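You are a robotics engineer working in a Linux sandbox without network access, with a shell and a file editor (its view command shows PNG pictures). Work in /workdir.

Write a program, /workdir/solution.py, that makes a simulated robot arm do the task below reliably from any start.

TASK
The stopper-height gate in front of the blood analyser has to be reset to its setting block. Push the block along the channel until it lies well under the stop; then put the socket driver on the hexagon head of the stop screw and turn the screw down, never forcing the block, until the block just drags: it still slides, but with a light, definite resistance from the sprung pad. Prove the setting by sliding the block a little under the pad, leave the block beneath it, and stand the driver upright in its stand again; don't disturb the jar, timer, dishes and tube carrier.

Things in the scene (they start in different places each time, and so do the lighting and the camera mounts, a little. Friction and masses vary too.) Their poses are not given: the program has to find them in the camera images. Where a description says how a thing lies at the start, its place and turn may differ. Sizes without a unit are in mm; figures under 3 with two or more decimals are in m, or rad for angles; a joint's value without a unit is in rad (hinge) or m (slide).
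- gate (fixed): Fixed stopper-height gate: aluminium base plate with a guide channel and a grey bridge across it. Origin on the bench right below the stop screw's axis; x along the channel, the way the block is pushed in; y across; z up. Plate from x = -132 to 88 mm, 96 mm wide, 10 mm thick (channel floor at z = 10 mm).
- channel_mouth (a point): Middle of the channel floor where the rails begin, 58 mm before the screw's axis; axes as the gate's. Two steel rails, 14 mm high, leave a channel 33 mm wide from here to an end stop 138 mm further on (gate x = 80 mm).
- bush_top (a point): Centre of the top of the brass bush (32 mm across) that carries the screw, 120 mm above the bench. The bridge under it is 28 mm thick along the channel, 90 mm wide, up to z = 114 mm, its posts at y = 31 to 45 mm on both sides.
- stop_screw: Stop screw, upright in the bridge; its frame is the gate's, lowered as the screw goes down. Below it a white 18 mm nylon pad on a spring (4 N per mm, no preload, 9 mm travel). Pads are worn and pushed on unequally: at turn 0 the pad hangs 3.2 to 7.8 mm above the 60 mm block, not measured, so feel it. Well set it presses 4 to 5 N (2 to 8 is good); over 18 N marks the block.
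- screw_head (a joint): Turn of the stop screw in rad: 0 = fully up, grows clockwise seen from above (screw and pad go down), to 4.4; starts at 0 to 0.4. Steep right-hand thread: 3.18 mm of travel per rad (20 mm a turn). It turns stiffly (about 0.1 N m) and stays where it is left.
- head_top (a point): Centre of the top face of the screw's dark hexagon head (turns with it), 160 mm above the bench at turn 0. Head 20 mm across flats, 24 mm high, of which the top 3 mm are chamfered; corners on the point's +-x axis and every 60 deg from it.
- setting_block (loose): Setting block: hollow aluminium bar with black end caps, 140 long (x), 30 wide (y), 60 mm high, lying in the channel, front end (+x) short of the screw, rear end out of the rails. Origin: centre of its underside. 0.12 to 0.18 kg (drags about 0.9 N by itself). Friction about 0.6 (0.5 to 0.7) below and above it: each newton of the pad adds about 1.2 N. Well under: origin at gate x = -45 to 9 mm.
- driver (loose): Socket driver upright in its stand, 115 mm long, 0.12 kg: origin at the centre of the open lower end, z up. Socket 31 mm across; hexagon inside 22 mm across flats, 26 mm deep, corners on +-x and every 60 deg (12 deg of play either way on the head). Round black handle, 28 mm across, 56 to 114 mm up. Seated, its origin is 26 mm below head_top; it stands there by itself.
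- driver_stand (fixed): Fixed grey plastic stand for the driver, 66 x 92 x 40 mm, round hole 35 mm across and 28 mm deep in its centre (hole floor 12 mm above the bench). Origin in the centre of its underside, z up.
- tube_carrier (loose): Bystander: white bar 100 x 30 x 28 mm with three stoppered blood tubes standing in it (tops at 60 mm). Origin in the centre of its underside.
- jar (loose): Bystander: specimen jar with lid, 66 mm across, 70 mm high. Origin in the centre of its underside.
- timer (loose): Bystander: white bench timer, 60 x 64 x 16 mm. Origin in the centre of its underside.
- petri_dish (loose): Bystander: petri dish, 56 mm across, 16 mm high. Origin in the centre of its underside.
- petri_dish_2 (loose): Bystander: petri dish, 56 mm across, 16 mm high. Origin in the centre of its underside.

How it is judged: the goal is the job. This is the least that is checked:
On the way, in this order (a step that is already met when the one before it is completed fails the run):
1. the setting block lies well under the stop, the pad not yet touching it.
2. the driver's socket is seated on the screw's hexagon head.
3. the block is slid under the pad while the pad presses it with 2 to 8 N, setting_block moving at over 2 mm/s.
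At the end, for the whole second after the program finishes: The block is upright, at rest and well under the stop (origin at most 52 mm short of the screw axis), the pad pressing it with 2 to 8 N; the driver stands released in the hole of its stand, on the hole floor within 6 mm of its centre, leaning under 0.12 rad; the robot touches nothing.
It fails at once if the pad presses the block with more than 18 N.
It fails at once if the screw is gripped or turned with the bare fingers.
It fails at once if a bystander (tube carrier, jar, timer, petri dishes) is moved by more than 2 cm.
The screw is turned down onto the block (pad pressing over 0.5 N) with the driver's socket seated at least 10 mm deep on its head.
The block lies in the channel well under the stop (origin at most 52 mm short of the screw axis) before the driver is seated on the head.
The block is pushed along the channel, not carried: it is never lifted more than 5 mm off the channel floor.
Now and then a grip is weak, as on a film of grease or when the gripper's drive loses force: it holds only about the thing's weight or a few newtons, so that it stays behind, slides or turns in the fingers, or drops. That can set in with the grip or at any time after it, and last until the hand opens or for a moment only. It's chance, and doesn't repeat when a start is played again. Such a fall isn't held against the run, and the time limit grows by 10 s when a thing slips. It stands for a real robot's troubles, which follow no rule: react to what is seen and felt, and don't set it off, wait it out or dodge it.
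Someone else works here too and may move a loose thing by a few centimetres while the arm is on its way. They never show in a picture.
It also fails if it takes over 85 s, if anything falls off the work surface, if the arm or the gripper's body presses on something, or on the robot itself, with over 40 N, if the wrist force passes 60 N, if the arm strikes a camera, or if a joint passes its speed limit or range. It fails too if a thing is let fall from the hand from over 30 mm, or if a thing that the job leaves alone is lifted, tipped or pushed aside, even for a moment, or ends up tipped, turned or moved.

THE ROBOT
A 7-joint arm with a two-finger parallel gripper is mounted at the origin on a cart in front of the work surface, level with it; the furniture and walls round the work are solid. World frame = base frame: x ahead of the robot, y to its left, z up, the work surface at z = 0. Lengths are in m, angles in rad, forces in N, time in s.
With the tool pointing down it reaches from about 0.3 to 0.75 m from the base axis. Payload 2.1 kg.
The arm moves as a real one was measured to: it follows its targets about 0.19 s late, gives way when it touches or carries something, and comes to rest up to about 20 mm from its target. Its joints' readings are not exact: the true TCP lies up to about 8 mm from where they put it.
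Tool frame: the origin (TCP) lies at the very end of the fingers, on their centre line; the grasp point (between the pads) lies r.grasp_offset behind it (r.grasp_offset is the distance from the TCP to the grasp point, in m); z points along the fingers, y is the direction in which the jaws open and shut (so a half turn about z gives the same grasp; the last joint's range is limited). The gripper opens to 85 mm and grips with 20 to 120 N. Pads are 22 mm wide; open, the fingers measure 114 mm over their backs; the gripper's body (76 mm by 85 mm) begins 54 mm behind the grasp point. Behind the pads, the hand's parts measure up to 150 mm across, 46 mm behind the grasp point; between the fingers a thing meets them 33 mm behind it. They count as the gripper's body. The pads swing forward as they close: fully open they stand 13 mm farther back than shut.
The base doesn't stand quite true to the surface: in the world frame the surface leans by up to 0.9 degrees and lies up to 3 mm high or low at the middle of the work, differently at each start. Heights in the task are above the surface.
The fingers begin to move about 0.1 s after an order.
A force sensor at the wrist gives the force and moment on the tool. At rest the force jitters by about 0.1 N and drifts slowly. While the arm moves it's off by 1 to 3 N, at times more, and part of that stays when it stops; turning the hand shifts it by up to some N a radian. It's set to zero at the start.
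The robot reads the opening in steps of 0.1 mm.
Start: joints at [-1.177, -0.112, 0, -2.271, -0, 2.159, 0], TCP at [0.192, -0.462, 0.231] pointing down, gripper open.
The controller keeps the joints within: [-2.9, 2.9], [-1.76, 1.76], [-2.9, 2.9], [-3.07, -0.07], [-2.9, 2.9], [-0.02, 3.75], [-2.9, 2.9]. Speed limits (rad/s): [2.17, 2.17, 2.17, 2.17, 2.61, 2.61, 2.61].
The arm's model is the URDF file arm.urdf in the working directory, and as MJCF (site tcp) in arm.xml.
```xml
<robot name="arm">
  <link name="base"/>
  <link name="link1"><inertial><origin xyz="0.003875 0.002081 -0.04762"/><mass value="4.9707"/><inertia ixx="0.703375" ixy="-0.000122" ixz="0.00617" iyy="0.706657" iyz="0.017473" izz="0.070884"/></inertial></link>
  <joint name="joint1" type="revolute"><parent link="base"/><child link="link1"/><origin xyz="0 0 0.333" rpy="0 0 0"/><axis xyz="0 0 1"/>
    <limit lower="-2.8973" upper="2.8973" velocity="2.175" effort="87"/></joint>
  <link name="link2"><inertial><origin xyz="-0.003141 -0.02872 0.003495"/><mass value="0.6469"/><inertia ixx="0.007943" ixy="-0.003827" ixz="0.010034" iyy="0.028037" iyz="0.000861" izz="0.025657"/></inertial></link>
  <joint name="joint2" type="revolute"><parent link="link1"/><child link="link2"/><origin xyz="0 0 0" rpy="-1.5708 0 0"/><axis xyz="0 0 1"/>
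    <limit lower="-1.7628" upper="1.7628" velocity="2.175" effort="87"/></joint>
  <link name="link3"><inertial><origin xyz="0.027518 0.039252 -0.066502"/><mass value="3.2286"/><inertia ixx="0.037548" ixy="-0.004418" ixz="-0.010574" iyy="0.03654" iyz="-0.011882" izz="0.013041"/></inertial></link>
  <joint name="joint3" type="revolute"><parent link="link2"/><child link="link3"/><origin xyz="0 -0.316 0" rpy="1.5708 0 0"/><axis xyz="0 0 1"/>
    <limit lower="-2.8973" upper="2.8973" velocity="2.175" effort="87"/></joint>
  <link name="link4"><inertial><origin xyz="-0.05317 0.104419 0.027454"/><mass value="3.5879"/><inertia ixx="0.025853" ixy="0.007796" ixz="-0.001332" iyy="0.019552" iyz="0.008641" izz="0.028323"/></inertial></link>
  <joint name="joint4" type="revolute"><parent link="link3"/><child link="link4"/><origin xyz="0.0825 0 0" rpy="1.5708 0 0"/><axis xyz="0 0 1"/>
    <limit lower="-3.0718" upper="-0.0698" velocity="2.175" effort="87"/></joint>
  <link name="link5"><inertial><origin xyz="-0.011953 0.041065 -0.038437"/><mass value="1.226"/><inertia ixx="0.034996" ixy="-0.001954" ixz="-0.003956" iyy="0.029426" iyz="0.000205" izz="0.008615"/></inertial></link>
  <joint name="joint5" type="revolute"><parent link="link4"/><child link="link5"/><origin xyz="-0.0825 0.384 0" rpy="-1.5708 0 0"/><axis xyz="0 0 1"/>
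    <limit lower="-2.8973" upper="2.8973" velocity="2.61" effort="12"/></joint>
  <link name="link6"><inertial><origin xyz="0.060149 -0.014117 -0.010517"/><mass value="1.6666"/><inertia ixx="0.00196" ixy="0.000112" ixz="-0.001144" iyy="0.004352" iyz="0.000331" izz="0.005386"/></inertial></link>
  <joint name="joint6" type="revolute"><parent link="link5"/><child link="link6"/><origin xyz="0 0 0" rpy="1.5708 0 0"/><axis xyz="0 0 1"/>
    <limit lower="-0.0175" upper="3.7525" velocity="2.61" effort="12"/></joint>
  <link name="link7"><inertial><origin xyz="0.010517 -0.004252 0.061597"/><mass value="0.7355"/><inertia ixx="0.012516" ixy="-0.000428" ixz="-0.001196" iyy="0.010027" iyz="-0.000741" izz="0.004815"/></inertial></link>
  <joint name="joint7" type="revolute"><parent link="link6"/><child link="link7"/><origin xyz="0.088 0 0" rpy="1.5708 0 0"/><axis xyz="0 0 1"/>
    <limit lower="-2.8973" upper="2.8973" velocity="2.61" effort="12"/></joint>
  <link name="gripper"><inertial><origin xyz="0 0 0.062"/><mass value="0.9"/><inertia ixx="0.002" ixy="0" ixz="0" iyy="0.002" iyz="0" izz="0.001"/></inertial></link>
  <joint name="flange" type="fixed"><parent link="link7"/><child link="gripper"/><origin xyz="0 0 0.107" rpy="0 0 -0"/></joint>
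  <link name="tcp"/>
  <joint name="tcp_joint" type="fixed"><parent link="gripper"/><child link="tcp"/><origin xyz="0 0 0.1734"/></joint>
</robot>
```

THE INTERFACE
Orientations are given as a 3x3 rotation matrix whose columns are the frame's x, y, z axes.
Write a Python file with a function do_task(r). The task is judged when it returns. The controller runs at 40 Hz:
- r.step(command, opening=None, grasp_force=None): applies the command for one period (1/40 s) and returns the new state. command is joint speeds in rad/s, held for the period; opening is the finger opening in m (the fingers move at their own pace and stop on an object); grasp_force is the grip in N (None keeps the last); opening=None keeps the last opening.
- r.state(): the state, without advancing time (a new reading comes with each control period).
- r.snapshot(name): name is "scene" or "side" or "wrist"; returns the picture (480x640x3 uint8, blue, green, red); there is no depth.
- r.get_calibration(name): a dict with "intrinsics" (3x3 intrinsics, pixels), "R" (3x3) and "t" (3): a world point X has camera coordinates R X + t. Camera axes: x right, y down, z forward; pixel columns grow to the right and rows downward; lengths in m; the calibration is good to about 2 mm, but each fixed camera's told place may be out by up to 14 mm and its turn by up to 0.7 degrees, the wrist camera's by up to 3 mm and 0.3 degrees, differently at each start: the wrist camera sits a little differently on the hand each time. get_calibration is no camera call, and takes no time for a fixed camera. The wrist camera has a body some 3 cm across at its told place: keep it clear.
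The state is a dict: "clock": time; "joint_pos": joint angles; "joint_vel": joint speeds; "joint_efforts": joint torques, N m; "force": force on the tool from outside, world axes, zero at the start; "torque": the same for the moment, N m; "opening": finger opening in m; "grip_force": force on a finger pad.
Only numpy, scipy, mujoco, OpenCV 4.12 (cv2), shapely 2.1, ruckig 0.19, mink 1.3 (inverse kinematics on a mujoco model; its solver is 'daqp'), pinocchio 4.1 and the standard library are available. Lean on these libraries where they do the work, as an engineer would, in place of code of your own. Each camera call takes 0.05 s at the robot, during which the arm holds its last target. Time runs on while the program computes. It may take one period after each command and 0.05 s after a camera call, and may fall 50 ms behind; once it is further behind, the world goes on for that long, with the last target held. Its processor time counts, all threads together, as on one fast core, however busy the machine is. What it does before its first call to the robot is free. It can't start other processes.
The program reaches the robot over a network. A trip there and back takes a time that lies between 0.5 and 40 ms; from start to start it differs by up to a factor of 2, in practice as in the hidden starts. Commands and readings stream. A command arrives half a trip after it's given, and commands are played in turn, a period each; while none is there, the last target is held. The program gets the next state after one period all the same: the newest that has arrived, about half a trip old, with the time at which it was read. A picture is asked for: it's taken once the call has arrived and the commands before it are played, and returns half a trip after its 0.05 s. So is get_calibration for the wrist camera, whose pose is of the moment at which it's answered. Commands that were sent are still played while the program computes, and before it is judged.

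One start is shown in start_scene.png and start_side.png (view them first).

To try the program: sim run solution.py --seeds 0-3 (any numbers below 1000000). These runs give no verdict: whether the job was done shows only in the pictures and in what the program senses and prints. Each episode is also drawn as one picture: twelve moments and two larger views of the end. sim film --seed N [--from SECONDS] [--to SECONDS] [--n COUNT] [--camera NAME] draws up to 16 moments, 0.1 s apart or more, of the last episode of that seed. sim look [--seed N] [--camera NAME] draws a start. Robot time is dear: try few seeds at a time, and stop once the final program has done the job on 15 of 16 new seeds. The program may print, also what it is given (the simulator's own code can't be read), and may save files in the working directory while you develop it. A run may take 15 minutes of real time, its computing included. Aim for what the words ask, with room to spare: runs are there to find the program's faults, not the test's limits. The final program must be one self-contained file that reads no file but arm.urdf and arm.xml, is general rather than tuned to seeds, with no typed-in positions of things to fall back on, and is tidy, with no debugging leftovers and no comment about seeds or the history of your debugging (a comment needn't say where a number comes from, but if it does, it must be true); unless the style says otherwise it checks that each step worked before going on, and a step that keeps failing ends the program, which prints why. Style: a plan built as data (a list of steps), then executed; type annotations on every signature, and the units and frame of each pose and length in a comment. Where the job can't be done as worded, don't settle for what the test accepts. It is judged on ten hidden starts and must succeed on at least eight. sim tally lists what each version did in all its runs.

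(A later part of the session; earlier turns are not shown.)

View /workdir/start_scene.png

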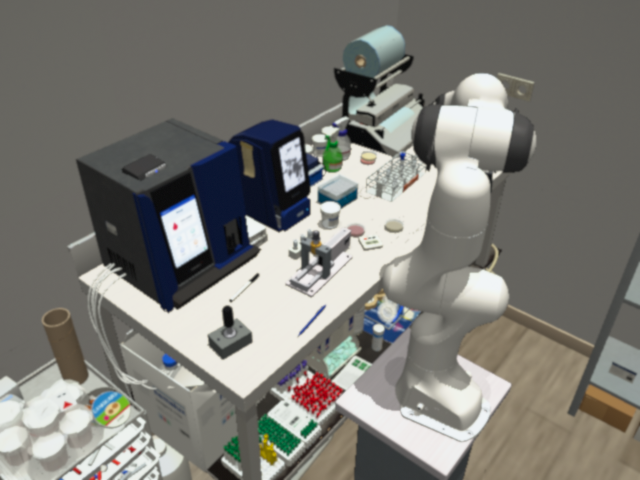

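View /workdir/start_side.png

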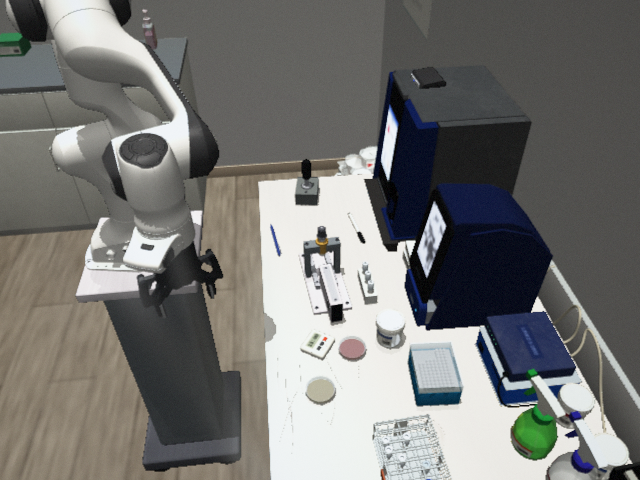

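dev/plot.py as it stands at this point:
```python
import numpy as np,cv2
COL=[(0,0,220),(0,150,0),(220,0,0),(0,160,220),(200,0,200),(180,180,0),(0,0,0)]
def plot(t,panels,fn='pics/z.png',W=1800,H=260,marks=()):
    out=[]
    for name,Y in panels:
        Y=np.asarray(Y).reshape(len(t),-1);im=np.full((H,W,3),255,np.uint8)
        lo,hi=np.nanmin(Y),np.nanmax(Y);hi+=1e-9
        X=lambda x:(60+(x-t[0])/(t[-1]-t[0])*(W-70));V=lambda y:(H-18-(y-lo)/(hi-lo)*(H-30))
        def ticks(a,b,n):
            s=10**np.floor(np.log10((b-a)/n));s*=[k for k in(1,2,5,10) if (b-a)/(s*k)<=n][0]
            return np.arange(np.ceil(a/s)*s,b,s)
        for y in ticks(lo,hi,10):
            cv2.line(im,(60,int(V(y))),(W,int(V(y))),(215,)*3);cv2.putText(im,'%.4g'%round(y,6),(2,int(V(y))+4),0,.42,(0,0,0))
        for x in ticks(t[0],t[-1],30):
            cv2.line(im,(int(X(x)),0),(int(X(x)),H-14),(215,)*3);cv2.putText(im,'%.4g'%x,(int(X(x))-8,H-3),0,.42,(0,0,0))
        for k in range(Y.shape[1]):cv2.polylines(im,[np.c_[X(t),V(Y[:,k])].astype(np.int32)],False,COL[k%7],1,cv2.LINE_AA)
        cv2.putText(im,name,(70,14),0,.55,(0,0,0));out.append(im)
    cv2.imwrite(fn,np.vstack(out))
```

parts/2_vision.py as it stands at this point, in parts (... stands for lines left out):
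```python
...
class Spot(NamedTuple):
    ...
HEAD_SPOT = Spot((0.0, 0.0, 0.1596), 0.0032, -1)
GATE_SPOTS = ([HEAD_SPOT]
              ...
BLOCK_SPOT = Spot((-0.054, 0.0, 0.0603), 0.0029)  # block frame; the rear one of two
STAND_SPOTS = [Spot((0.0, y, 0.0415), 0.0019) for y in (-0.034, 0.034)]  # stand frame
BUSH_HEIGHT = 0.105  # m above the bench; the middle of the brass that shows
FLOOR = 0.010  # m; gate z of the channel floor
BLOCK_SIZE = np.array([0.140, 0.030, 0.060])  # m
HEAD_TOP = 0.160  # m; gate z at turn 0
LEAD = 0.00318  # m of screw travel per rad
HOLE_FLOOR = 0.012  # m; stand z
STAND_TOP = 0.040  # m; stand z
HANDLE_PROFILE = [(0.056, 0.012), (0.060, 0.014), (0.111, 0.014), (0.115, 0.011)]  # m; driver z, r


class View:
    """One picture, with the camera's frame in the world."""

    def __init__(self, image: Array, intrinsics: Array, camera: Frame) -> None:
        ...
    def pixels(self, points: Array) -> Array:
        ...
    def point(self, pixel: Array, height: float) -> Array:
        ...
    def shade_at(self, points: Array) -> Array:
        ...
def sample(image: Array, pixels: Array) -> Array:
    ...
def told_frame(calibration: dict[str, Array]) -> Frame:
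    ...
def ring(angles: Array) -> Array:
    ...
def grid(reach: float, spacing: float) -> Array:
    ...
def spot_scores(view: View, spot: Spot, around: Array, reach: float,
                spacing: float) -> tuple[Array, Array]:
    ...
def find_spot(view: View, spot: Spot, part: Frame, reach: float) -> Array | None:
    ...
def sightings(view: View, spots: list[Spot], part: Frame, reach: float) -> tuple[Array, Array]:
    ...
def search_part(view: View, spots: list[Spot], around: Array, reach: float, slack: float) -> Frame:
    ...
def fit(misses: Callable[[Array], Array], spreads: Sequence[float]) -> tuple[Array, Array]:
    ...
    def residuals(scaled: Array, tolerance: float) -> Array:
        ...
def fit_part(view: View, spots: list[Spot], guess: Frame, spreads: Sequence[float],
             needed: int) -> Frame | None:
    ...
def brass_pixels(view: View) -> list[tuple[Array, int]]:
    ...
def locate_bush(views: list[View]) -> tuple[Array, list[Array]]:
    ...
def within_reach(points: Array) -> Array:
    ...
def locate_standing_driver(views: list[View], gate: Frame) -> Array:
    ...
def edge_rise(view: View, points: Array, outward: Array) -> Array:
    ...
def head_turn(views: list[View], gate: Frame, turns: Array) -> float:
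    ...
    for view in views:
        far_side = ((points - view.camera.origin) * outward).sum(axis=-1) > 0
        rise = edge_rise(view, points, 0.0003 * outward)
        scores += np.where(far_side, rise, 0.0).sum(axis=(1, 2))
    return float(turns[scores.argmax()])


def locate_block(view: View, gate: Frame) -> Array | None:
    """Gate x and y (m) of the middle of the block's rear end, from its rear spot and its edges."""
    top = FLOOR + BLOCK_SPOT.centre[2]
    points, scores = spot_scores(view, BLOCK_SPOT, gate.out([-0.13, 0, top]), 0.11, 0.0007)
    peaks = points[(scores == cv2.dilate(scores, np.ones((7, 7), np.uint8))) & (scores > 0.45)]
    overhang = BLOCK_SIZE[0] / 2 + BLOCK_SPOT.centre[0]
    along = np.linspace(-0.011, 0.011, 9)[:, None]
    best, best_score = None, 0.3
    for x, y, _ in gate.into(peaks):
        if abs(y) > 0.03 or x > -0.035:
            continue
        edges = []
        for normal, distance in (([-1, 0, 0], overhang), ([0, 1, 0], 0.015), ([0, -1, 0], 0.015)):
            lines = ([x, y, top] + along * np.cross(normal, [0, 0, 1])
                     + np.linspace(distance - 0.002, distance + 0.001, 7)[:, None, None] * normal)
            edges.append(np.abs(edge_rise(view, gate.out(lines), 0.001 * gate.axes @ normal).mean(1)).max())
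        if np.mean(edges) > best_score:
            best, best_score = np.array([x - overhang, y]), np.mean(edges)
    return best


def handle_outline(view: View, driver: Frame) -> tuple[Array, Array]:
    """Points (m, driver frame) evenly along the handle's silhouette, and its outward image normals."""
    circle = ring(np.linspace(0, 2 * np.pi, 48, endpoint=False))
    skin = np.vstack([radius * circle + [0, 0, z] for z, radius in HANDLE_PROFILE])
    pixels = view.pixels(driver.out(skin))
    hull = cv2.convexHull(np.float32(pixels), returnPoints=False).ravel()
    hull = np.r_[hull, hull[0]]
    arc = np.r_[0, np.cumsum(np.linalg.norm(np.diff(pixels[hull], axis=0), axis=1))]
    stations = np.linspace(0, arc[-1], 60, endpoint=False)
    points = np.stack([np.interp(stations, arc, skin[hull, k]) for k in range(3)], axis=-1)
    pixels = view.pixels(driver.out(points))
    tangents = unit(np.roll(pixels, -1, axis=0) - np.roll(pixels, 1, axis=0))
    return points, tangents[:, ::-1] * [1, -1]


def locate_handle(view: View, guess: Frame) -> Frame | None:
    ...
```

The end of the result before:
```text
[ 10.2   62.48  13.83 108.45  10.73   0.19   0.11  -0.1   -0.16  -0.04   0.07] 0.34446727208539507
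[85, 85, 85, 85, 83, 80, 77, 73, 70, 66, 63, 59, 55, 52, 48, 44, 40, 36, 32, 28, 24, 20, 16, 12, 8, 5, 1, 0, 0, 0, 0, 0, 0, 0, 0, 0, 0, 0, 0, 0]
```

```bash
cd /workdir; python3 - <<'E'
s=open('parts/2_vision.py').read()
s=s.replace("[(0.056, 0.012), (0.060, 0.014), (0.111, 0.014), (0.115, 0.011)]  # m; driver z, r","[(0.056, 0.0102), (0.0625, 0.0138), (0.1085, 0.0138), (0.115, 0.0107)]  # m; z, radius")
a=s.index("def locate_block");b=s.index("def handle_outline")
s=s[:a]+'''def locate_block(view: View, gate: Frame) -> Array | None:
    """Gate x and y (m) of the block's rear end, seen from behind: a black cap with a spot beyond."""
    top = FLOOR + BLOCK_SPOT.centre[2]
    points, scores = spot_scores(view, BLOCK_SPOT, gate.out([-0.13, 0, top]), 0.11, 0.0007)
    peaks = (scores == cv2.dilate(scores, np.ones((7, 7), np.uint8))) & (scores > 0.35)
    ends = gate.into(points[peaks]) - [BLOCK_SIZE[0] / 2 + BLOCK_SPOT.centre[0], 0, 0]
    across = ends[:, None] + np.outer(np.linspace(-0.009, 0.009, 5), [0, 1, 0])
    metal = view.shade_at(gate.out(across + [0.003, 0, 0])).min(axis=1)
    cap = view.shade_at(gate.out(across - [0, 0, 0.02])).max(axis=1)
    merit = scores[peaks] * (metal - cap > 0.2) * (np.abs(ends[:, 1]) < 0.05)
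    return ends[merit.argmax(), :2] if merit.any() else None


'''+s[b:]
open('parts/2_vision.py','w').write(s)
E
cat > parts/3_job.py <<'E'
# ---------------------------------------------------------------------------- the job

UP = np.array([0.0, 0.0, 1.0])
TRAVEL_HEIGHT = 0.225  # m; gate z of the TCP at which the empty hand clears the screw
CARRY_HEIGHT = 0.270  # m; the same with the driver in the hand, or standing on the screw
GRIP_HEIGHT = 0.072  # m; driver z of the TCP when the handle is held
GRIP_FORCE = 80.0  # N
HANDLE_CLEAR = 0.060  # m; finger opening for passing over the handle
SEAT_DEPTH = 0.026  # m of the head inside the seated socket
SEAT_TWIST = 1.0  # rad; the hand's yaw beyond its bearing from the base, when it brings the driver

PUSH_HEIGHT = 0.040  # m; gate z of the fingertips: half way up the block, so that it cannot tip
PUSH_LEAN = 0.2  # rad; only the fingertips touch, and the hand stays clear of the bridge
FINGER_FRONT = 0.011  # m from the TCP to the pushing edge of the shut fingers
BLOCK_UNDER = -0.110  # m; gate x of the block's rear end once it is well under the stop
BLOCK_LAST = -0.065  # m; gate x of its rear end beyond which it is not pushed
PROOF_STROKE = 0.007  # m that the block is slid to feel its drag

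PAD_RATE = 4000 * LEAD  # N of pad force per rad of screw
DRAG_PER_NEWTON = 1.2  # N of drag per N of pad force
OWN_DRAG = 0.9  # N
PAD_WANTED = 4.5  # N
PAD_ACCEPTED = (3.6, 5.4)  # N
FIRST_TOUCH = 0.0032 / LEAD  # rad; the earliest turn at which a pad can meet the block
LAST_TOUCH = 0.0078 / LEAD  # rad; the latest
GENTLE_TURN = 7.5 / PAD_RATE  # rad; the most that the screw goes past a possible touch unproved
DRIVING_TORQUE = 0.05  # N m; above this the socket is turning the screw


def bearing(point: Array) -> float:
    """Direction (rad) of a world point from the robot's base."""
    return float(np.arctan2(point[1], point[0]))


def give_way(force: Array) -> Array:
    """Level velocity (m/s) that yields to the part of a side force (N) above the sensor's error."""
    side = force * [1, 1, 0]
    size = np.linalg.norm(side) + 1e-9
    return side / size * np.clip(0.0015 * (size - 1.5), 0.0, 0.01)


class Job:
    """What is known of the bench so far, and the steps that the plan is made of."""

    def __init__(self, robot: Any) -> None:
        self.robot = robot
        self.arm = Arm(robot)
        told = robot.get_calibration("wrist")
        camera, tool = told_frame(told), self.arm.tool
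        self.intrinsics = told["intrinsics"]
        self.mount = Frame(tool.axes.T @ camera.axes, tool.into(camera.origin))  # camera in tool
        self.fixed_shifts = {"side": np.zeros(3), "scene": np.zeros(3)}  # m, world; their errors
        self.gate: Frame  # in the world
        self.stand: Frame  # in the world
        self.block_end: Array  # m; gate x and y of the middle of the block's rear end
        self.socket: Array  # m; the held driver's origin in the tool frame
        self.seat_pose: Array  # the arm's pose when it let go of the seated driver
        self.turn = 0.0  # rad; the screw's present turn
        self.turn_wanted = FIRST_TOUCH + GENTLE_TURN  # rad
        self.pad_force: float | None = None  # N, as last felt; None once the screw has turned since

    def say(self, text: str) -> None:
        print(f"{self.arm.clock:5.1f} s  {text}")

    # Looking

    def look(self) -> View:
        """A wrist picture, taken once the arm is still."""
        self.arm.settle(0.003)
        image = self.robot.snapshot("wrist")
        self.arm.state = self.robot.state()
        return View(image, self.intrinsics, self.arm.tool.carrying(self.mount))

    def fixed_views(self) -> list[View]:
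        views = []
        for name, shift in self.fixed_shifts.items():
            told = self.robot.get_calibration(name)
            axes, origin = told_frame(told)
            views.append(View(self.robot.snapshot(name), told["intrinsics"], Frame(axes, origin + shift)))
        return views

    def at_gate(self, point: Sequence[float], lean: float = 0.0) -> Array:
        """The pose with the TCP at a gate point (m) and the hand facing along the channel."""
        return self.arm.pose_at(self.gate.out(point), self.gate.yaw, lean)

    def raised(self, height: float) -> Array:
        """The present pose, moved square to the bench up to a gate z (m) if it is lower."""
        pose = self.arm.pose.copy()
        pose[:3] += self.gate.axes[:, 2] * max(height - self.gate.into(pose[:3])[2], 0.0)
        return pose

    def find_gate(self) -> None:
        """Find the gate and the screw's turn; two views about the wrist's axis true up its camera."""
        fixed = self.fixed_views()
        bush, bush_pixels = locate_bush(fixed)
        gate, shots = None, []
        for twist in (-0.7, 1.5):
            self.arm.move(self.arm.pose_at(np.r_[bush[:2], 0.24], bearing(bush) + twist))
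            view = self.look()
            guess = gate or search_part(view, GATE_SPOTS, bush * [1, 1, 0], 0.04, 0.003)
            gate = fit_part(view, GATE_SPOTS, guess, [0.01] * 3 + [0.02] * 3, 5)
            if gate is None:
                raise StepFailed("the wrist camera does not make out the gate")
            shots.append((view, self.arm.tool, *sightings(view, GATE_SPOTS, gate, 0.002)))

        def misses(x: Array) -> Array:
            for view, tool, _, _ in shots:
                view.camera = tool.carrying(self.mount.nudged(x[6:]))
            return np.concatenate([(view.pixels(gate.nudged(x[:6]).out(centres)) - pixels).ravel()
                                   for view, _, centres, pixels in shots])

        change, left = fit(misses, [0.01] * 3 + [0.02] * 3 + [0.0015] * 3 + [0.002] * 3)
        if np.median(np.abs(left)) > 1.0:
            raise StepFailed("the two views of the gate disagree")
        self.gate, self.mount = gate.nudged(change[:6]), self.mount.nudged(change[6:])
        self.arm.slope = np.cross(UP, self.gate.axes[:, 2])[:2]
        self.turn = head_turn([shot[0] for shot in shots], self.gate, np.arange(0.0, 0.42, 0.01))
        bush = self.gate.out([0, 0, BUSH_HEIGHT])
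        for name, view, pixel in zip(self.fixed_shifts, fixed, bush_pixels):
            self.fixed_shifts[name] += bush - view.point(pixel, bush[2])
        self.block_end = np.array([-0.17, 0.0])
        self.say(f"gate at {self.gate.origin.round(3)}, yaw {self.gate.yaw:.2f}, screw at {self.turn:.2f} rad")
        DBG('mount', change[6:] * 1e3, 'left', np.abs(left).max(), len(left), 'slope', self.arm.slope * 1e3)

    def refit_gate(self, view: View) -> None:
        """Place the gate anew, since the joints' reading error changes with the arm's posture."""
        gate = fit_part(view, GATE_SPOTS[1:], self.gate, [0.002] * 3 + [0.003] * 3, 3)
        DBG('refit', gate and (gate.out(.15 * UP) - self.gate.out(.15 * UP)) * 1e3)
        self.gate = gate or self.gate

    def find_stand(self) -> None:
        """Find the driver with the fixed cameras, then its stand's hole with the wrist camera."""
        foot = locate_standing_driver(self.fixed_views(), self.gate)
        pose = self.arm.pose_at(foot + 0.19 * UP, bearing(foot) + SEAT_TWIST)
        pose[:2] -= 0.8 * (self.arm.axes_of(pose) @ self.mount.origin)[:2]
        pose[2] += TRAVEL_HEIGHT - 0.19
        self.arm.move(self.raised(TRAVEL_HEIGHT), pose)
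        view = self.look()
        guess = search_part(view, STAND_SPOTS, foot, 0.025, 0.0015)
        guess = Frame(self.gate.axes @ turned([0, 0, guess.yaw - self.gate.yaw]), guess.origin)
        stand = fit_part(view, STAND_SPOTS, guess, [0.01, 0.01, 0.003, 1e-4, 1e-4, 0.1], 2)
        if stand is None:
            raise StepFailed("the wrist camera does not make out the stand")
        self.stand = stand
        self.say(f"stand at {stand.origin.round(3)}")
        DBG('coarse', (stand.origin - foot) * 1e3)

    # The block

    def see_block(self) -> None:
        end = locate_block(self.look(), self.gate)
        if end is None:
            raise StepFailed("the block's rear end is not in sight")
        self.block_end = end
        DBG('block', end * 1e3)

    def get_behind_block(self) -> None:
        """Bring the shut fingers down just behind the block's rear end."""
        self.arm.opening, self.arm.grasp_force = 0.0, 40.0
        x = self.block_end[0] - FINGER_FRONT - 0.012
        self.arm.move(self.at_gate([x, 0, max(self.gate.into(self.arm.pose[:3])[2], 0.095)], PUSH_LEAN),
                      self.at_gate([x, 0, 0.095], PUSH_LEAN))
        self.see_block()
        x, y = self.block_end
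        self.arm.move(self.at_gate([x - FINGER_FRONT - 0.010, y, 0.085], PUSH_LEAN),
                      self.at_gate([x - FINGER_FRONT - 0.010, y, PUSH_HEIGHT], PUSH_LEAN), limit=6.0)
        self.see_block()

    def push_block(self, goal: float, speed: float, limit: float) -> float:
        """Push the block's rear end to gate x = goal (m) at speed (m/s) with under limit (N).

        Returns the drag (N) over the last part of the stroke.
        """
        arm, axes = self.arm, self.gate.axes
        start = self.block_end.copy()
        tip = self.gate.into(arm.pose[:3])
        rest, push, track, now = arm.wrench(4)[:3], 0.0, [], 0.0
        while True:
            edge = self.gate.into(arm.tool.origin)[0] + FINGER_FRONT
            track.append([edge, *(arm.wrench(1)[:3] - rest) @ axes])
            resistance = -(arm.wrench()[:3] - rest) @ axes[:, 0]
            stuck = resistance > limit or tip[0] + FINGER_FRONT - edge > 0.025
            if stuck or edge + now * LAG * PERIOD > goal:
                break
            now = min(now + 0.15 * PERIOD, speed, 0.012 + 2.5 * (goal - edge))
            tip[0] += now * PERIOD
            tip[1] = np.interp(edge, [start[0], start[0] + 0.05], [start[1], 0.0])
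            push += 0.3 * (0.7 * resistance - push)
            arm.tick(self.at_gate(tip, PUSH_LEAN), touching=edge > start[0] - 0.002, push=push * axes[:, 0])
        arm.stop_here()
        arm.move(self.at_gate([edge - FINGER_FRONT - 0.008, tip[1], PUSH_HEIGHT], PUSH_LEAN),
                 limit=25.0, touching=True)
        self.see_block()
        if stuck:
            raise StepFailed(f"the block resists with {resistance:.0f} N")
        track = np.array(track)
        free = track[track[:, 0] < start[0] - 0.003, 1:].mean(axis=0)
        sliding = track[track[:, 0] > edge - 0.003, 1:].mean(axis=0) - free
        DBG('edge', edge * 1e3, 'free', free, 'sliding', sliding, 'after', (arm.wrench(4)[:3] - rest) @ axes)
        return float(-sliding[0] - 0.6 * sliding[2])

    def push_block_under(self) -> None:
        self.get_behind_block()
        self.push_block(BLOCK_UNDER, 0.05, 10.0)
        if self.block_end[0] < BLOCK_UNDER - 0.003:
            raise StepFailed("the block is not yet well under the stop")

    def feel_drag(self) -> None:
        """Slide the block a little, and work out the pad's force and the turn that would be right."""
        self.get_behind_block()
        drag = self.push_block(self.block_end[0] + PROOF_STROKE, 0.012, 18.0)
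        self.pad_force = max(drag - OWN_DRAG, 0.0) / DRAG_PER_NEWTON
        if self.pad_force > 0.6:
            self.turn_wanted = self.turn + (PAD_WANTED - self.pad_force) / PAD_RATE
        else:
            self.turn_wanted = min(self.turn + GENTLE_TURN, LAST_TOUCH + PAD_WANTED / PAD_RATE)
        self.say(f"at {self.turn:.2f} rad the block drags with {drag:.1f} N: pad {self.pad_force:.1f} N")

    def is_set(self) -> bool:
        return self.pad_force is not None and PAD_ACCEPTED[0] <= self.pad_force <= PAD_ACCEPTED[1]

    # The driver

    def grip_driver(self, driver: Frame, yaw: float) -> None:
        """From above the standing driver, check where its handle is, go down and take hold."""
        seen = locate_handle(self.look(), driver)
        DBG('handle', seen and (seen.origin - driver.origin) * 1e3)
        if seen is None:
            raise StepFailed("the driver's handle is not where it should be")
        self.arm.move(self.arm.pose_at(seen.out([0, 0, GRIP_HEIGHT]), yaw), pace=0.8, limit=8.0)
        self.arm.settle()
        self.socket = self.arm.tool.into(seen.origin) * [1, 0, 1]
        self.arm.fingers(0.0, GRIP_FORCE)
        DBG('grip', self.arm.state["opening"], self.arm.state["grip_force"], self.socket * 1e3)
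        if not 0.024 < self.arm.state["opening"] < 0.031:
            raise StepFailed("the fingers did not close on the handle")

    def take_driver_from_stand(self) -> None:
        driver = Frame(self.stand.axes, self.stand.out([0, 0, HOLE_FLOOR]))
        yaw = bearing(driver.origin) + SEAT_TWIST
        self.arm.opening = HANDLE_CLEAR
        self.arm.move(self.arm.pose_at(driver.out([0, 0, 0.145]), yaw))
        self.grip_driver(driver, yaw)
        self.look()
        self.arm.move(self.raised(0.14), pace=0.8, touching=True)
        self.look()

    def holding_socket_at(self, point: Array, yaw: float) -> Array:
        """The pose that puts the held driver's origin at a world point (m)."""
        pose = self.arm.pose_at(point, yaw)
        pose[:3] -= self.arm.axes_of(pose) @ self.socket
        return pose

    def lower_socket(self, part: Frame, mouth: float, floor: float, spin: float) -> None:
        """Let the socket down along a part's z axis past z = mouth to z = floor (m), pressing lightly.

        While it is held up at the mouth the hand turns at spin (rad/s).
        """
        arm = self.arm
        rest, pose, deadline, pressed = arm.wrench(6), arm.pose.copy(), arm.clock + 6.0, 0
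        while pressed < 4:
            force = arm.wrench(2)[:3] - rest[:3]
            height = part.into(arm.tool.out(self.socket))[2]
            if arm.clock > deadline or np.linalg.norm(force) > 25.0:
                arm.stop_here()
                raise StepFailed(f"the socket stops {1000 * (height - floor):.0f} mm short")
            pressed = pressed + 1 if force[2] > 3.5 and height < floor + 0.004 else 0
            fastest = 0.035 if floor + 0.008 < height < mouth - 0.006 else 0.015
            sink = np.clip(fastest * (1 - force[2] / 5.0), -0.01, fastest)
            pose[:3] += (give_way(force) - sink * part.axes[:, 2]) * PERIOD
            if force[2] > 2.0 and height > mouth - 0.007:
                pose[3] += spin * PERIOD
            arm.tick(pose, touching=True)
        DBG('bottom', (height - floor) * 1e3, part.into(arm.tool.out(self.socket)) * 1e3, force)
        arm.stop_here()

    def seat_driver(self) -> None:
        head = HEAD_TOP - LEAD * self.turn
        yaw = bearing(self.gate.origin) + SEAT_TWIST
        self.arm.move(self.raised(CARRY_HEIGHT),
                      self.holding_socket_at(self.gate.out([0, 0, CARRY_HEIGHT - GRIP_HEIGHT]), yaw),
                      self.holding_socket_at(self.gate.out([0, 0, head + 0.012]), yaw))
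        self.refit_gate(self.look())
        self.arm.move(self.holding_socket_at(self.gate.out([0, 0, head + 0.005]), yaw))
        self.arm.settle()
        self.lower_socket(self.gate, head, head - SEAT_DEPTH, 0.6)
        self.look()

    def turn_screw(self) -> None:
        """Turn the screw to the wanted turn, counting only the rotation that meets its stiffness."""
        arm = self.arm
        sense = np.sign(self.turn_wanted - self.turn)  # +1 is clockwise and down
        pose, yaw, rate, idle = arm.pose.copy(), arm.tool.yaw, 0.0, 0.0
        pose[2] += 0.002
        while (left := sense * (self.turn_wanted - self.turn)) > rate * LAG * PERIOD:
            wrench = arm.wrench(3) - self.rest
            swept, yaw = wrapped(yaw - arm.tool.yaw), arm.tool.yaw
            if sense * wrench[5] > DRIVING_TORQUE:
                self.turn += swept
                pose[2] -= LEAD * swept
            else:
                idle += abs(swept)
            if idle > 0.7:
                raise StepFailed("the hand turns but the screw does not")
            rate = min(rate + 3.0 * PERIOD, 0.6, 0.15 + 3.0 * left)
            pose[:3] += give_way(wrench[:3]) * PERIOD
            pose[3] -= sense * rate * PERIOD
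            arm.tick(pose, touching=True)
        self.turn = self.turn_wanted
        arm.hold(0.15, touching=True)
        pose[3] += sense * 0.15
        pose[2] -= 0.0015
        arm.move(pose, touching=True)

    def leave_driver_on_screw(self) -> None:
        self.look()
        self.arm.fingers(HANDLE_CLEAR)
        self.seat_pose = self.arm.pose.copy()
        self.arm.move(self.raised(CARRY_HEIGHT))

    def grip_seated_driver(self) -> None:
        driver = Frame(self.gate.axes, self.gate.out([0, 0, HEAD_TOP - LEAD * self.turn - SEAT_DEPTH]))
        self.arm.opening = HANDLE_CLEAR
        self.arm.move(self.raised(CARRY_HEIGHT), self.at_gate([0, 0, CARRY_HEIGHT + 0.005]))
        self.rest = self.arm.wrench()
        self.grip_driver(driver, self.gate.yaw)

    def stand_driver(self) -> None:
        yaw = bearing(self.stand.origin) + SEAT_TWIST
        self.arm.move(self.raised(CARRY_HEIGHT), pace=0.6, touching=True)
        self.look()
        self.arm.move(self.holding_socket_at(self.stand.out([0, 0, CARRY_HEIGHT - GRIP_HEIGHT]), yaw),
                      self.holding_socket_at(self.stand.out([0, 0, STAND_TOP + 0.008]), yaw))
        self.look()
        self.arm.settle()
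        self.lower_socket(self.stand, STAND_TOP, HOLE_FLOOR, 0.0)
        self.arm.fingers(HANDLE_CLEAR)
        self.arm.move(self.raised(0.165))
        seen = locate_handle(self.look(), Frame(self.stand.axes, self.stand.out([0, 0, HOLE_FLOOR])))
        DBG('final', seen and self.stand.into(seen.origin) * 1e3)


def do_task(r):
    j = Job(r)
    def do(*fs):
        for f in fs:
            j.say(f.__name__); f()
    do(j.find_gate, j.push_block_under, j.find_stand, j.take_driver_from_stand, j.seat_driver)
    for i in range(4):
        do(j.turn_screw, j.leave_driver_on_screw, j.feel_drag, j.grip_seated_driver)
        if j.is_set(): break
    do(j.stand_driver)
E
sed -i 's/^        self.lower_socket(self.gate, head/        self.rest = self.arm.wrench(6)\n&/' parts/3_job.py
cat > dev/rec.py <<'E'

import pickle,time,traceback
np.set_printoptions(precision=2,suppress=True,linewidth=170)
def DBG(*a): print('        ',*[round(float(x),3) if isinstance(x,float) else x for x in a])
_do=do_task
def do_task(r):
    L=[];I=[]
    tk=Arm.tick
    def tick(s,p,*a,**k):
        tk(s,p,*a,**k);T=s.tool;L.append(dict(s.state,pose=p.copy(),p=T.origin,yaw=T.yaw,R=T.axes,qe=s.wanted[1]-s.state['joint_pos'],fr=s.friction.copy()))
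    Arm.tick=tick
    lk=Job.look;fv=Job.fixed_views
    def pack(s,v,n): I.append(dict(n=n,t=s.arm.clock,im=v.image,K=v.intrinsics,cam=tuple(v.camera),tool=tuple(s.arm.tool),opening=s.arm.state['opening'],**{k:(tuple(x) if isinstance(x,Frame) else np.copy(x)) for k,x in vars(s).items() if k in('gate','stand','mount','socket','turn','block_end','held') and x is not None}))
    def look(s,*a,**k):
        v=lk(s,*a,**k);pack(s,v,traceback.extract_stack()[-2].name);return v
    def fixed(s):
        V=fv(s)
        for v in V:pack(s,v,'fixed')
        return V
    Job.look=look;Job.fixed_views=fixed
    name='logs/%d_%d.pk'%(r.get_calibration('side')['intrinsics'][0,0]*100,time.time()%100000)
    try:_do(r)
    except Exception:print(traceback.format_exc()[-900:])
    finally:
        pickle.dump((L,I),open(name,'wb'));print(name)
E
cat > dev/build.sh <<'E'
cat parts/[0-9]_*.py > dev/sol.py; cat dev/sol.py dev/rec.py $1 > dev/run.py
E
cat > dev/show.py <<'E'
import sys,pickle,glob,os,cv2,numpy as np;sys.path.insert(0,'dev')
from plot import plot
f=max(glob.glob('logs/'+sys.argv[1]+'*'),key=os.path.getmtime);L,I=pickle.load(open(f,'rb'))
a,b=(float(x) for x in sys.argv[2:4]) if len(sys.argv)>3 else (0,999)
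L=[l for l in L if a<l['clock']<b];g=lambda k:np.array([l[k] for l in L]);t=g('clock')
e=(np.roll(g('pose')[:,:3],3,0)-g('p'))*1e3
plot(t,[('z',g('p')[:,2]*1e3),('err',e.clip(-10,10)),('yaw',np.c_[g('yaw'),g('pose')[:,3]]),('F',g('force')),('Tz',g('torque')[:,2]),('Txy',g('torque')[:,:2]),('grip',np.c_[g('opening')*1e3,g('grip_force')])],H=230)
im=[cv2.putText(cv2.resize(i['im'],(480,360)),'%.1f %s'%(i['t'],i['n']),(5,20),0,.6,(0,0,255),2) for i in I if i['n']!='fixed' and a<i['t']<b][:24]
im+=[np.zeros((360,480,3),np.uint8)]*(-len(im)%4)
if im:cv2.imwrite('pics/y.png',np.vstack([np.hstack(im[i:i+4]) for i in range(0,len(im),4)]))
E
mkdir -p logs; sh dev/build.sh; sim run dev/run.py --seeds 1; python3 dev/show.py ''
```

```text
seed 1: ran (7.67 s, 0.11 s of it while the program computed)
  peaks (forces smoothed over 0.04 s; joint_speed as a share of its limit): {'wrist_N': 2.93, 'joint_speed': 0.68}
  printed:
      0.0 s  find_gate
      4.7 s  gate at [0.48 0.06 0.  ], yaw 1.70, screw at 0.31 rad
             mount [ 1.22 -1.56 -0.54 -0.17  1.75  0.48] left 0.673 38 slope [-13.05   1.03]
      4.7 s  push_block_under
    Traceback (most recent call last):
      File "/workdir/dev/run.py", line 892, in do_task
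        try:_do(r)
            ~~~^^^
      File "/workdir/dev/run.py", line 866, in do_task
        do(j.find_gate, j.push_block_under, j.find_stand, j.take_driver_from_stand, j.seat_driver)
        ~~^^^^^^^^^^^^^^^^^^^^^^^^^^^^^^^^^^^^^^^^^^^^^^^^^^^^^^^^^^^^^^^^^^^^^^^^^^^^^^^^^^^^^^^^
      File "/workdir/dev/run.py", line 865, in do
        j.say(f.__name__); f()
                           ~^^
      File "/workdir/dev/run.py", line 720, in push_block_under
        self.get_behind_block()
        ~~~~~~~~~~~~~~~~~~~~~^^
      File "/workdir/dev/run.py", line 680, in get_behind_block
        self.see_block()
        ~~~~~~~~~~~~~~^^
      File "/workdir/dev/run.py", line 670, in see_block
        raise StepFailed("the block's rear end is not in sight")
    program.StepFailed: the block's rear end is not in sight
    
    logs/54367_17718.pk
seed 1 drawn, picture: /workdir/pics/film_3_1.png
1 run
```

View /workdir/pics/y.png

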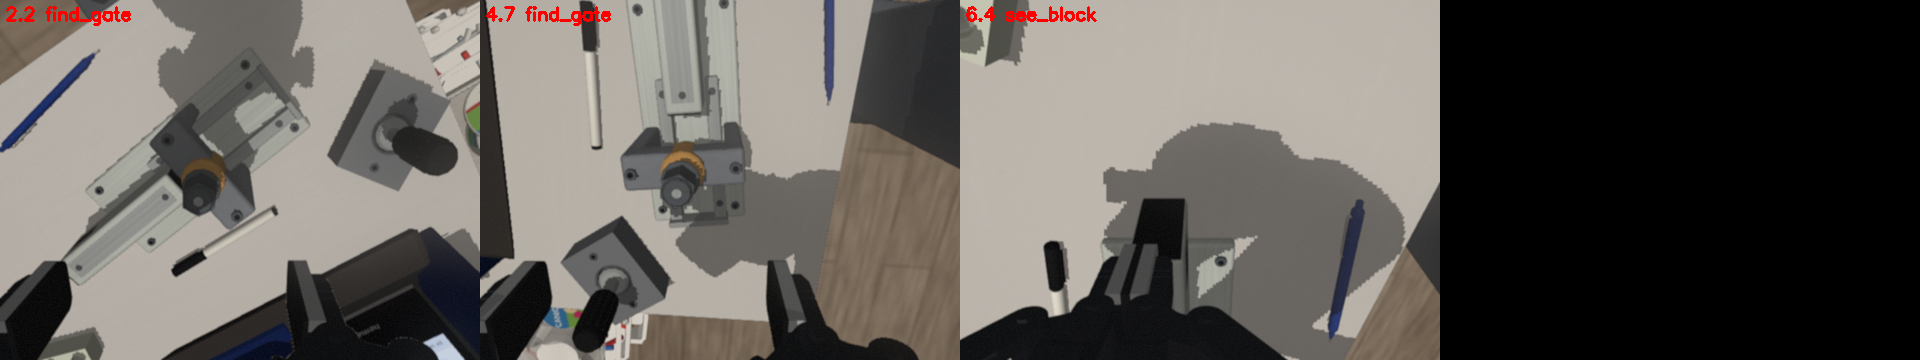

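```bash
cd /workdir; python3 - <<'E'
s=open('parts/3_job.py').read()
a=s.index("    def see_block");b=s.index("    def push_block(")
s=s[:a]+'''    def see_block(self) -> None:
        """Find the block's rear end from above where it was last, high enough to see past the fingers."""
        x, height = self.block_end[0] - FINGER_FRONT - 0.012, self.gate.into(self.arm.pose[:3])[2]
        via = [self.at_gate([x, 0, height], PUSH_LEAN)] if height > 0.2 else []
        self.arm.move(*via, self.at_gate([x, 0, 0.16], PUSH_LEAN))
        view = self.look()
        end = locate_block(view, self.gate)
        if end is None:
            raise StepFailed("the block's rear end is not in sight")
        self.block_end = end
        DBG('block', end * 1e3)

    def get_behind_block(self) -> None:
        """Bring the shut fingers down just behind the block's rear end."""
        self.arm.opening, self.arm.grasp_force = 0.0, 40.0
        self.see_block()
        x, y = self.block_end
        self.arm.move(self.at_gate([x - FINGER_FRONT - 0.010, y, 0.11], PUSH_LEAN),
                      self.at_gate([x - FINGER_FRONT - 0.010, y, PUSH_HEIGHT], PUSH_LEAN), limit=7.0)
        self.arm.settle(0.002)

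'''+s[b:]
s=s.replace("""touching=True)
        self.see_block()
        if stuck""","""touching=True)
        self.block_end[0] = edge
        if stuck""").replace("""0.05, 10.0)
""","""0.05, 10.0)
        self.see_block()
""").replace("""0.012, 18.0)
""","""0.012, 18.0)
        self.see_block()
""")
open('parts/3_job.py','w').write(s)
E
sh dev/build.sh; sim run dev/run.py --seeds 1; python3 dev/show.py ''
```

View /workdir/pics/y.png

View /workdir/pics/z.png

```text
seed 1: ran (11.57 s, 0.11 s of it while the program computed)
  peaks (forces smoothed over 0.04 s; joint_speed as a share of its limit): {'wrist_N': 2.71, 'joint_speed': 0.68}
  printed:
      0.0 s  find_gate
      4.7 s  gate at [0.48 0.06 0.  ], yaw 1.70, screw at 0.31 rad
             mount [ 1.22 -1.56 -0.54 -0.17  1.75  0.48] left 0.673 38 slope [-13.05   1.03]
      4.7 s  push_block_under
             block [-174.72    1.68]
             edge -111.429 free [-0.46  0.05  1.79] sliding [-0.57 -0.08 -0.59] after [-0.01 -0.05  1.52]
             block [-115.7    -0.48]
    Traceback (most recent call last):
      File "/workdir/dev/run.py", line 896, in do_task
        try:_do(r)
            ~~~^^^
      File "/workdir/dev/run.py", line 870, in do_task
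        do(j.find_gate, j.push_block_under, j.find_stand, j.take_driver_from_stand, j.seat_driver)
        ~~^^^^^^^^^^^^^^^^^^^^^^^^^^^^^^^^^^^^^^^^^^^^^^^^^^^^^^^^^^^^^^^^^^^^^^^^^^^^^^^^^^^^^^^^
      File "/workdir/dev/run.py", line 869, in do
        j.say(f.__name__); f()
                           ~^^
      File "/workdir/dev/run.py", line 726, in push_block_under
        raise StepFailed("the block is not yet well under the stop")
    program.StepFailed: the block is not yet well under the stop
    
    logs/54367_17955.pk
seed 1 drawn, picture: /workdir/pics/film_4_1.png
1 run
```

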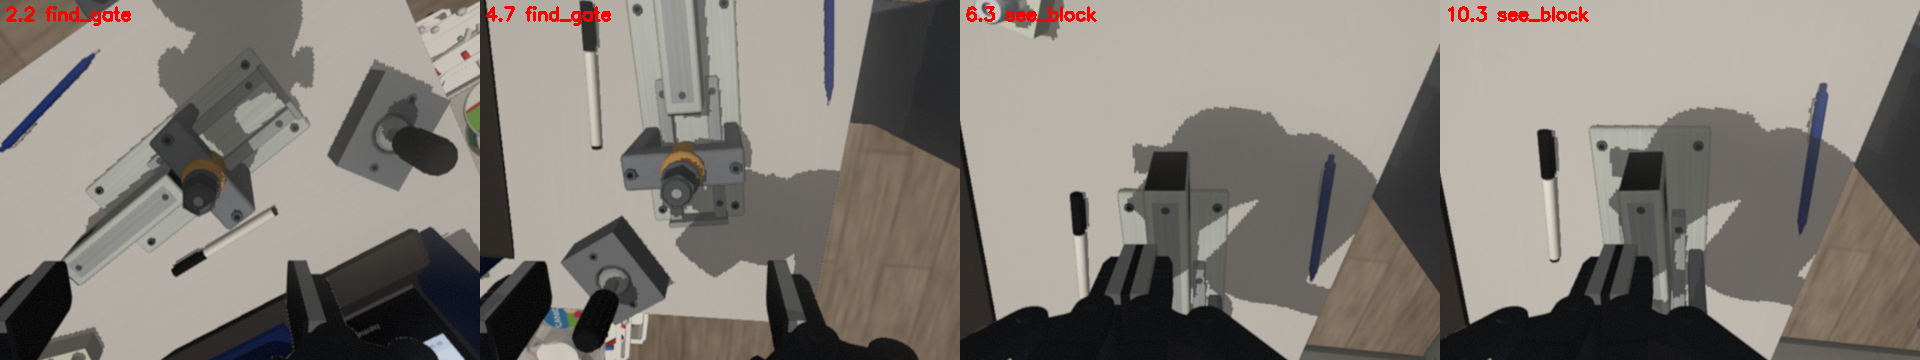

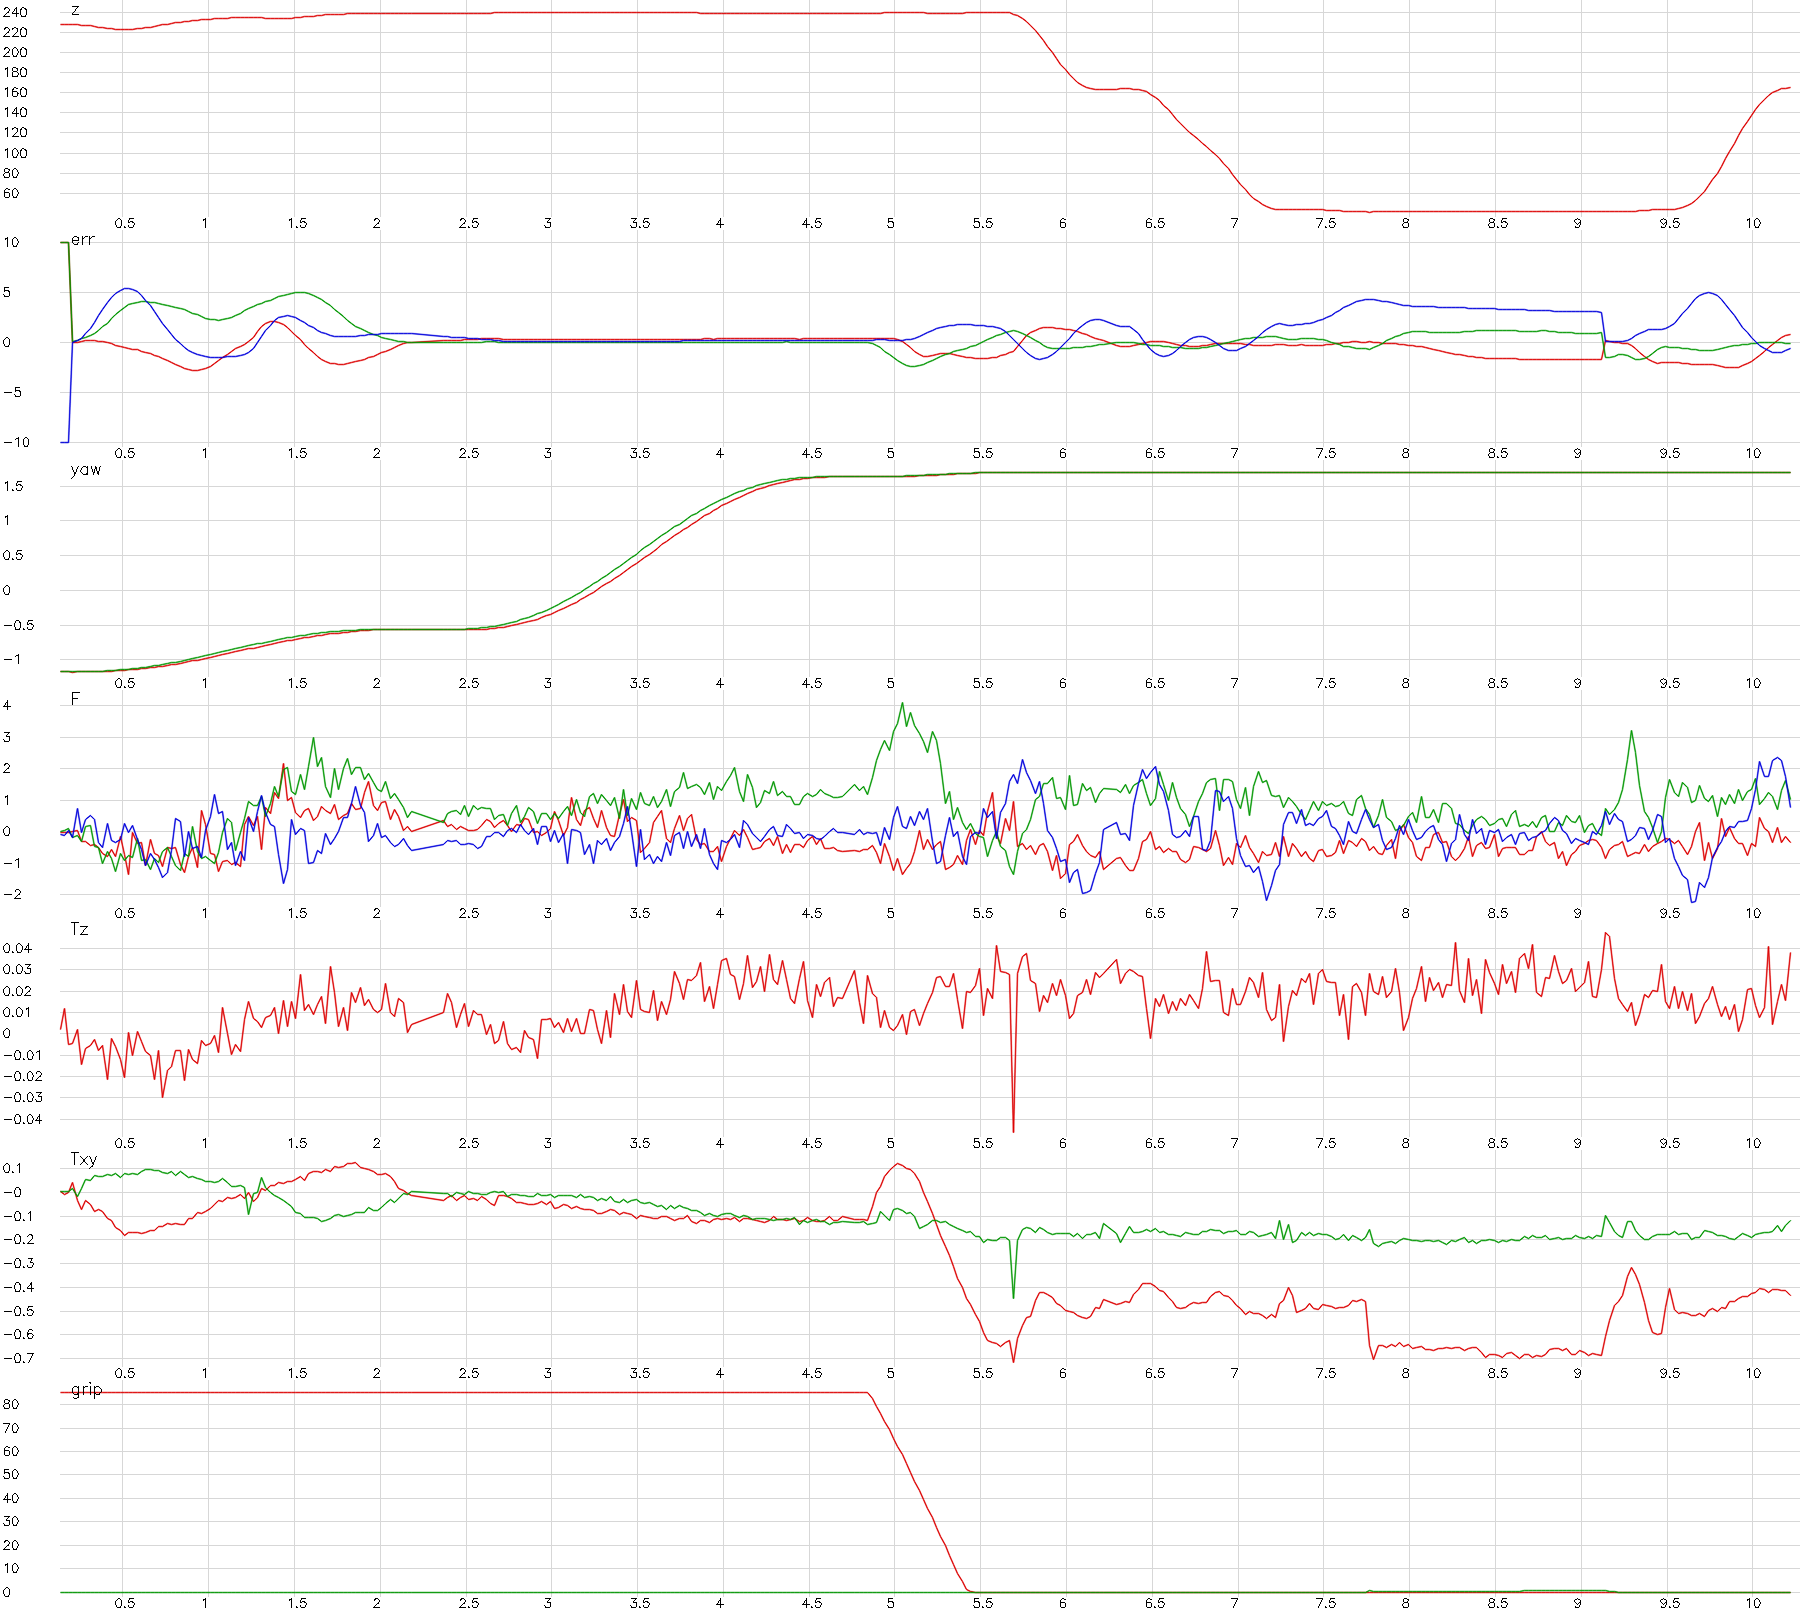

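```bash
cd /workdir; cat > dev/ld.py <<'E'
import sys,pickle,glob,os,time;sys.path.insert(0,'dev')
exec(open('dev/sol.py').read())
from plot import plot
np.set_printoptions(precision=2,suppress=True,linewidth=170)
def DBG(*a):pass
def load(p=''):
    L,I=pickle.load(open(max(glob.glob('logs/'+p+'*'),key=os.path.getmtime),'rb'))
    for i in I:
        i['v']=View(i['im'],i['K'],Frame(*i['cam']))
        for k in('gate','stand','mount','tool'):
            if k in i:i[k]=Frame(*i[k])
    return L,I
E
python3 - <<'E'
exec(open('dev/ld.py').read())
L,I=load();g=I[-1]['gate']
for l in L:
    if 7.6<l['clock']<7.9 or 9.05<l['clock']<9.35:print(round(l['clock'],3),g.into(l['p'])*1e3,l['torque'])
for i in I[-2:]:
    print(sightings(i['v'],GATE_SPOTS,g,.006)[0]*1e3)
    h=fit_part(i['v'],GATE_SPOTS,g,[.002]*3+[.003]*3,2);print(g.into(h.out([-.12,0,.05]))*1e3,locate_block(i['v'],h)*1e3, i['v'].pixels(i['tool'].out([[-.011,0,0],[-.011,0,-.0375]])))
cv2.imwrite('pics/y.png',cv2.resize(I[-1]['im'][300:440,160:300]*2,None,fx=6,fy=6,interpolation=cv2.INTER_CUBIC))
E
```

View /workdir/pics/y.png

```text
7.617 [-187.98    1.56   36.6 ] [-0.48 -0.18  0.02]
7.642 [-186.66    1.58   36.38] [-0.48 -0.2  -0.  ]
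7.667 [-185.32    1.62   36.17] [-0.46 -0.18  0.02]
7.692 [-183.99    1.62   35.98] [-0.46 -0.19  0.02]
7.717 [-182.71    1.57   35.84] [-0.45 -0.2   0.02]
7.742 [-181.45    1.57   35.74] [-0.46 -0.19  0.01]
7.767 [-180.18    1.58   35.71] [-0.65 -0.16  0.03]
7.792 [-179.11    1.51   35.74] [-0.7  -0.22  0.02]
7.817 [-178.09    1.44   35.82] [-0.65 -0.23  0.02]
7.842 [-177.05    1.4    35.9 ] [-0.64 -0.22  0.03]
7.867 [-176.03    1.37   36.  ] [-0.65 -0.21  0.02]
7.892 [-175.      1.34   36.08] [-0.64 -0.21  0.02]
9.067 [-121.94   -1.59   36.98] [-0.68 -0.19  0.02]
9.092 [-121.5    -1.59   36.98] [-0.68 -0.18  0.02]
9.117 [-121.1    -1.59   36.99] [-0.69 -0.19  0.03]
9.142 [-120.89   -1.63   36.96] [-0.61 -0.1   0.05]
9.167 [-120.92   -1.74   36.97] [-0.54 -0.13  0.05]
9.192 [-121.04   -1.77   36.96] [-0.48 -0.17  0.03]
9.217 [-121.15   -1.83   36.98] [-0.46 -0.18  0.02]
9.242 [-121.28   -1.85   36.99] [-0.43 -0.19  0.01]
9.267 [-121.6    -1.83   37.02] [-0.35 -0.12  0.01]
9.292 [-122.25   -1.84   37.11] [-0.32 -0.12  0.01]
9.317 [-123.35   -1.95   37.33] [-0.35 -0.16  0.  ]
9.342 [-124.81   -2.09   37.64] [-0.39 -0.18  0.01]
[[-118.   -38.    14. ]
 [-118.    38.    14. ]
 [ -45.    22.5   24.5]]
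[-121.24    1.81   46.75] [-170.83   -1.03] [[241.1  320.03]
 [218.97 393.  ]]
[[-118.   -38.    14. ]
 [-118.    38.    14. ]
 [ -45.    22.5   24.5]]
[-120.51    2.37   47.51] [-113.2   -2.9] [[241.1  320.03]
 [218.97 393.  ]]
```

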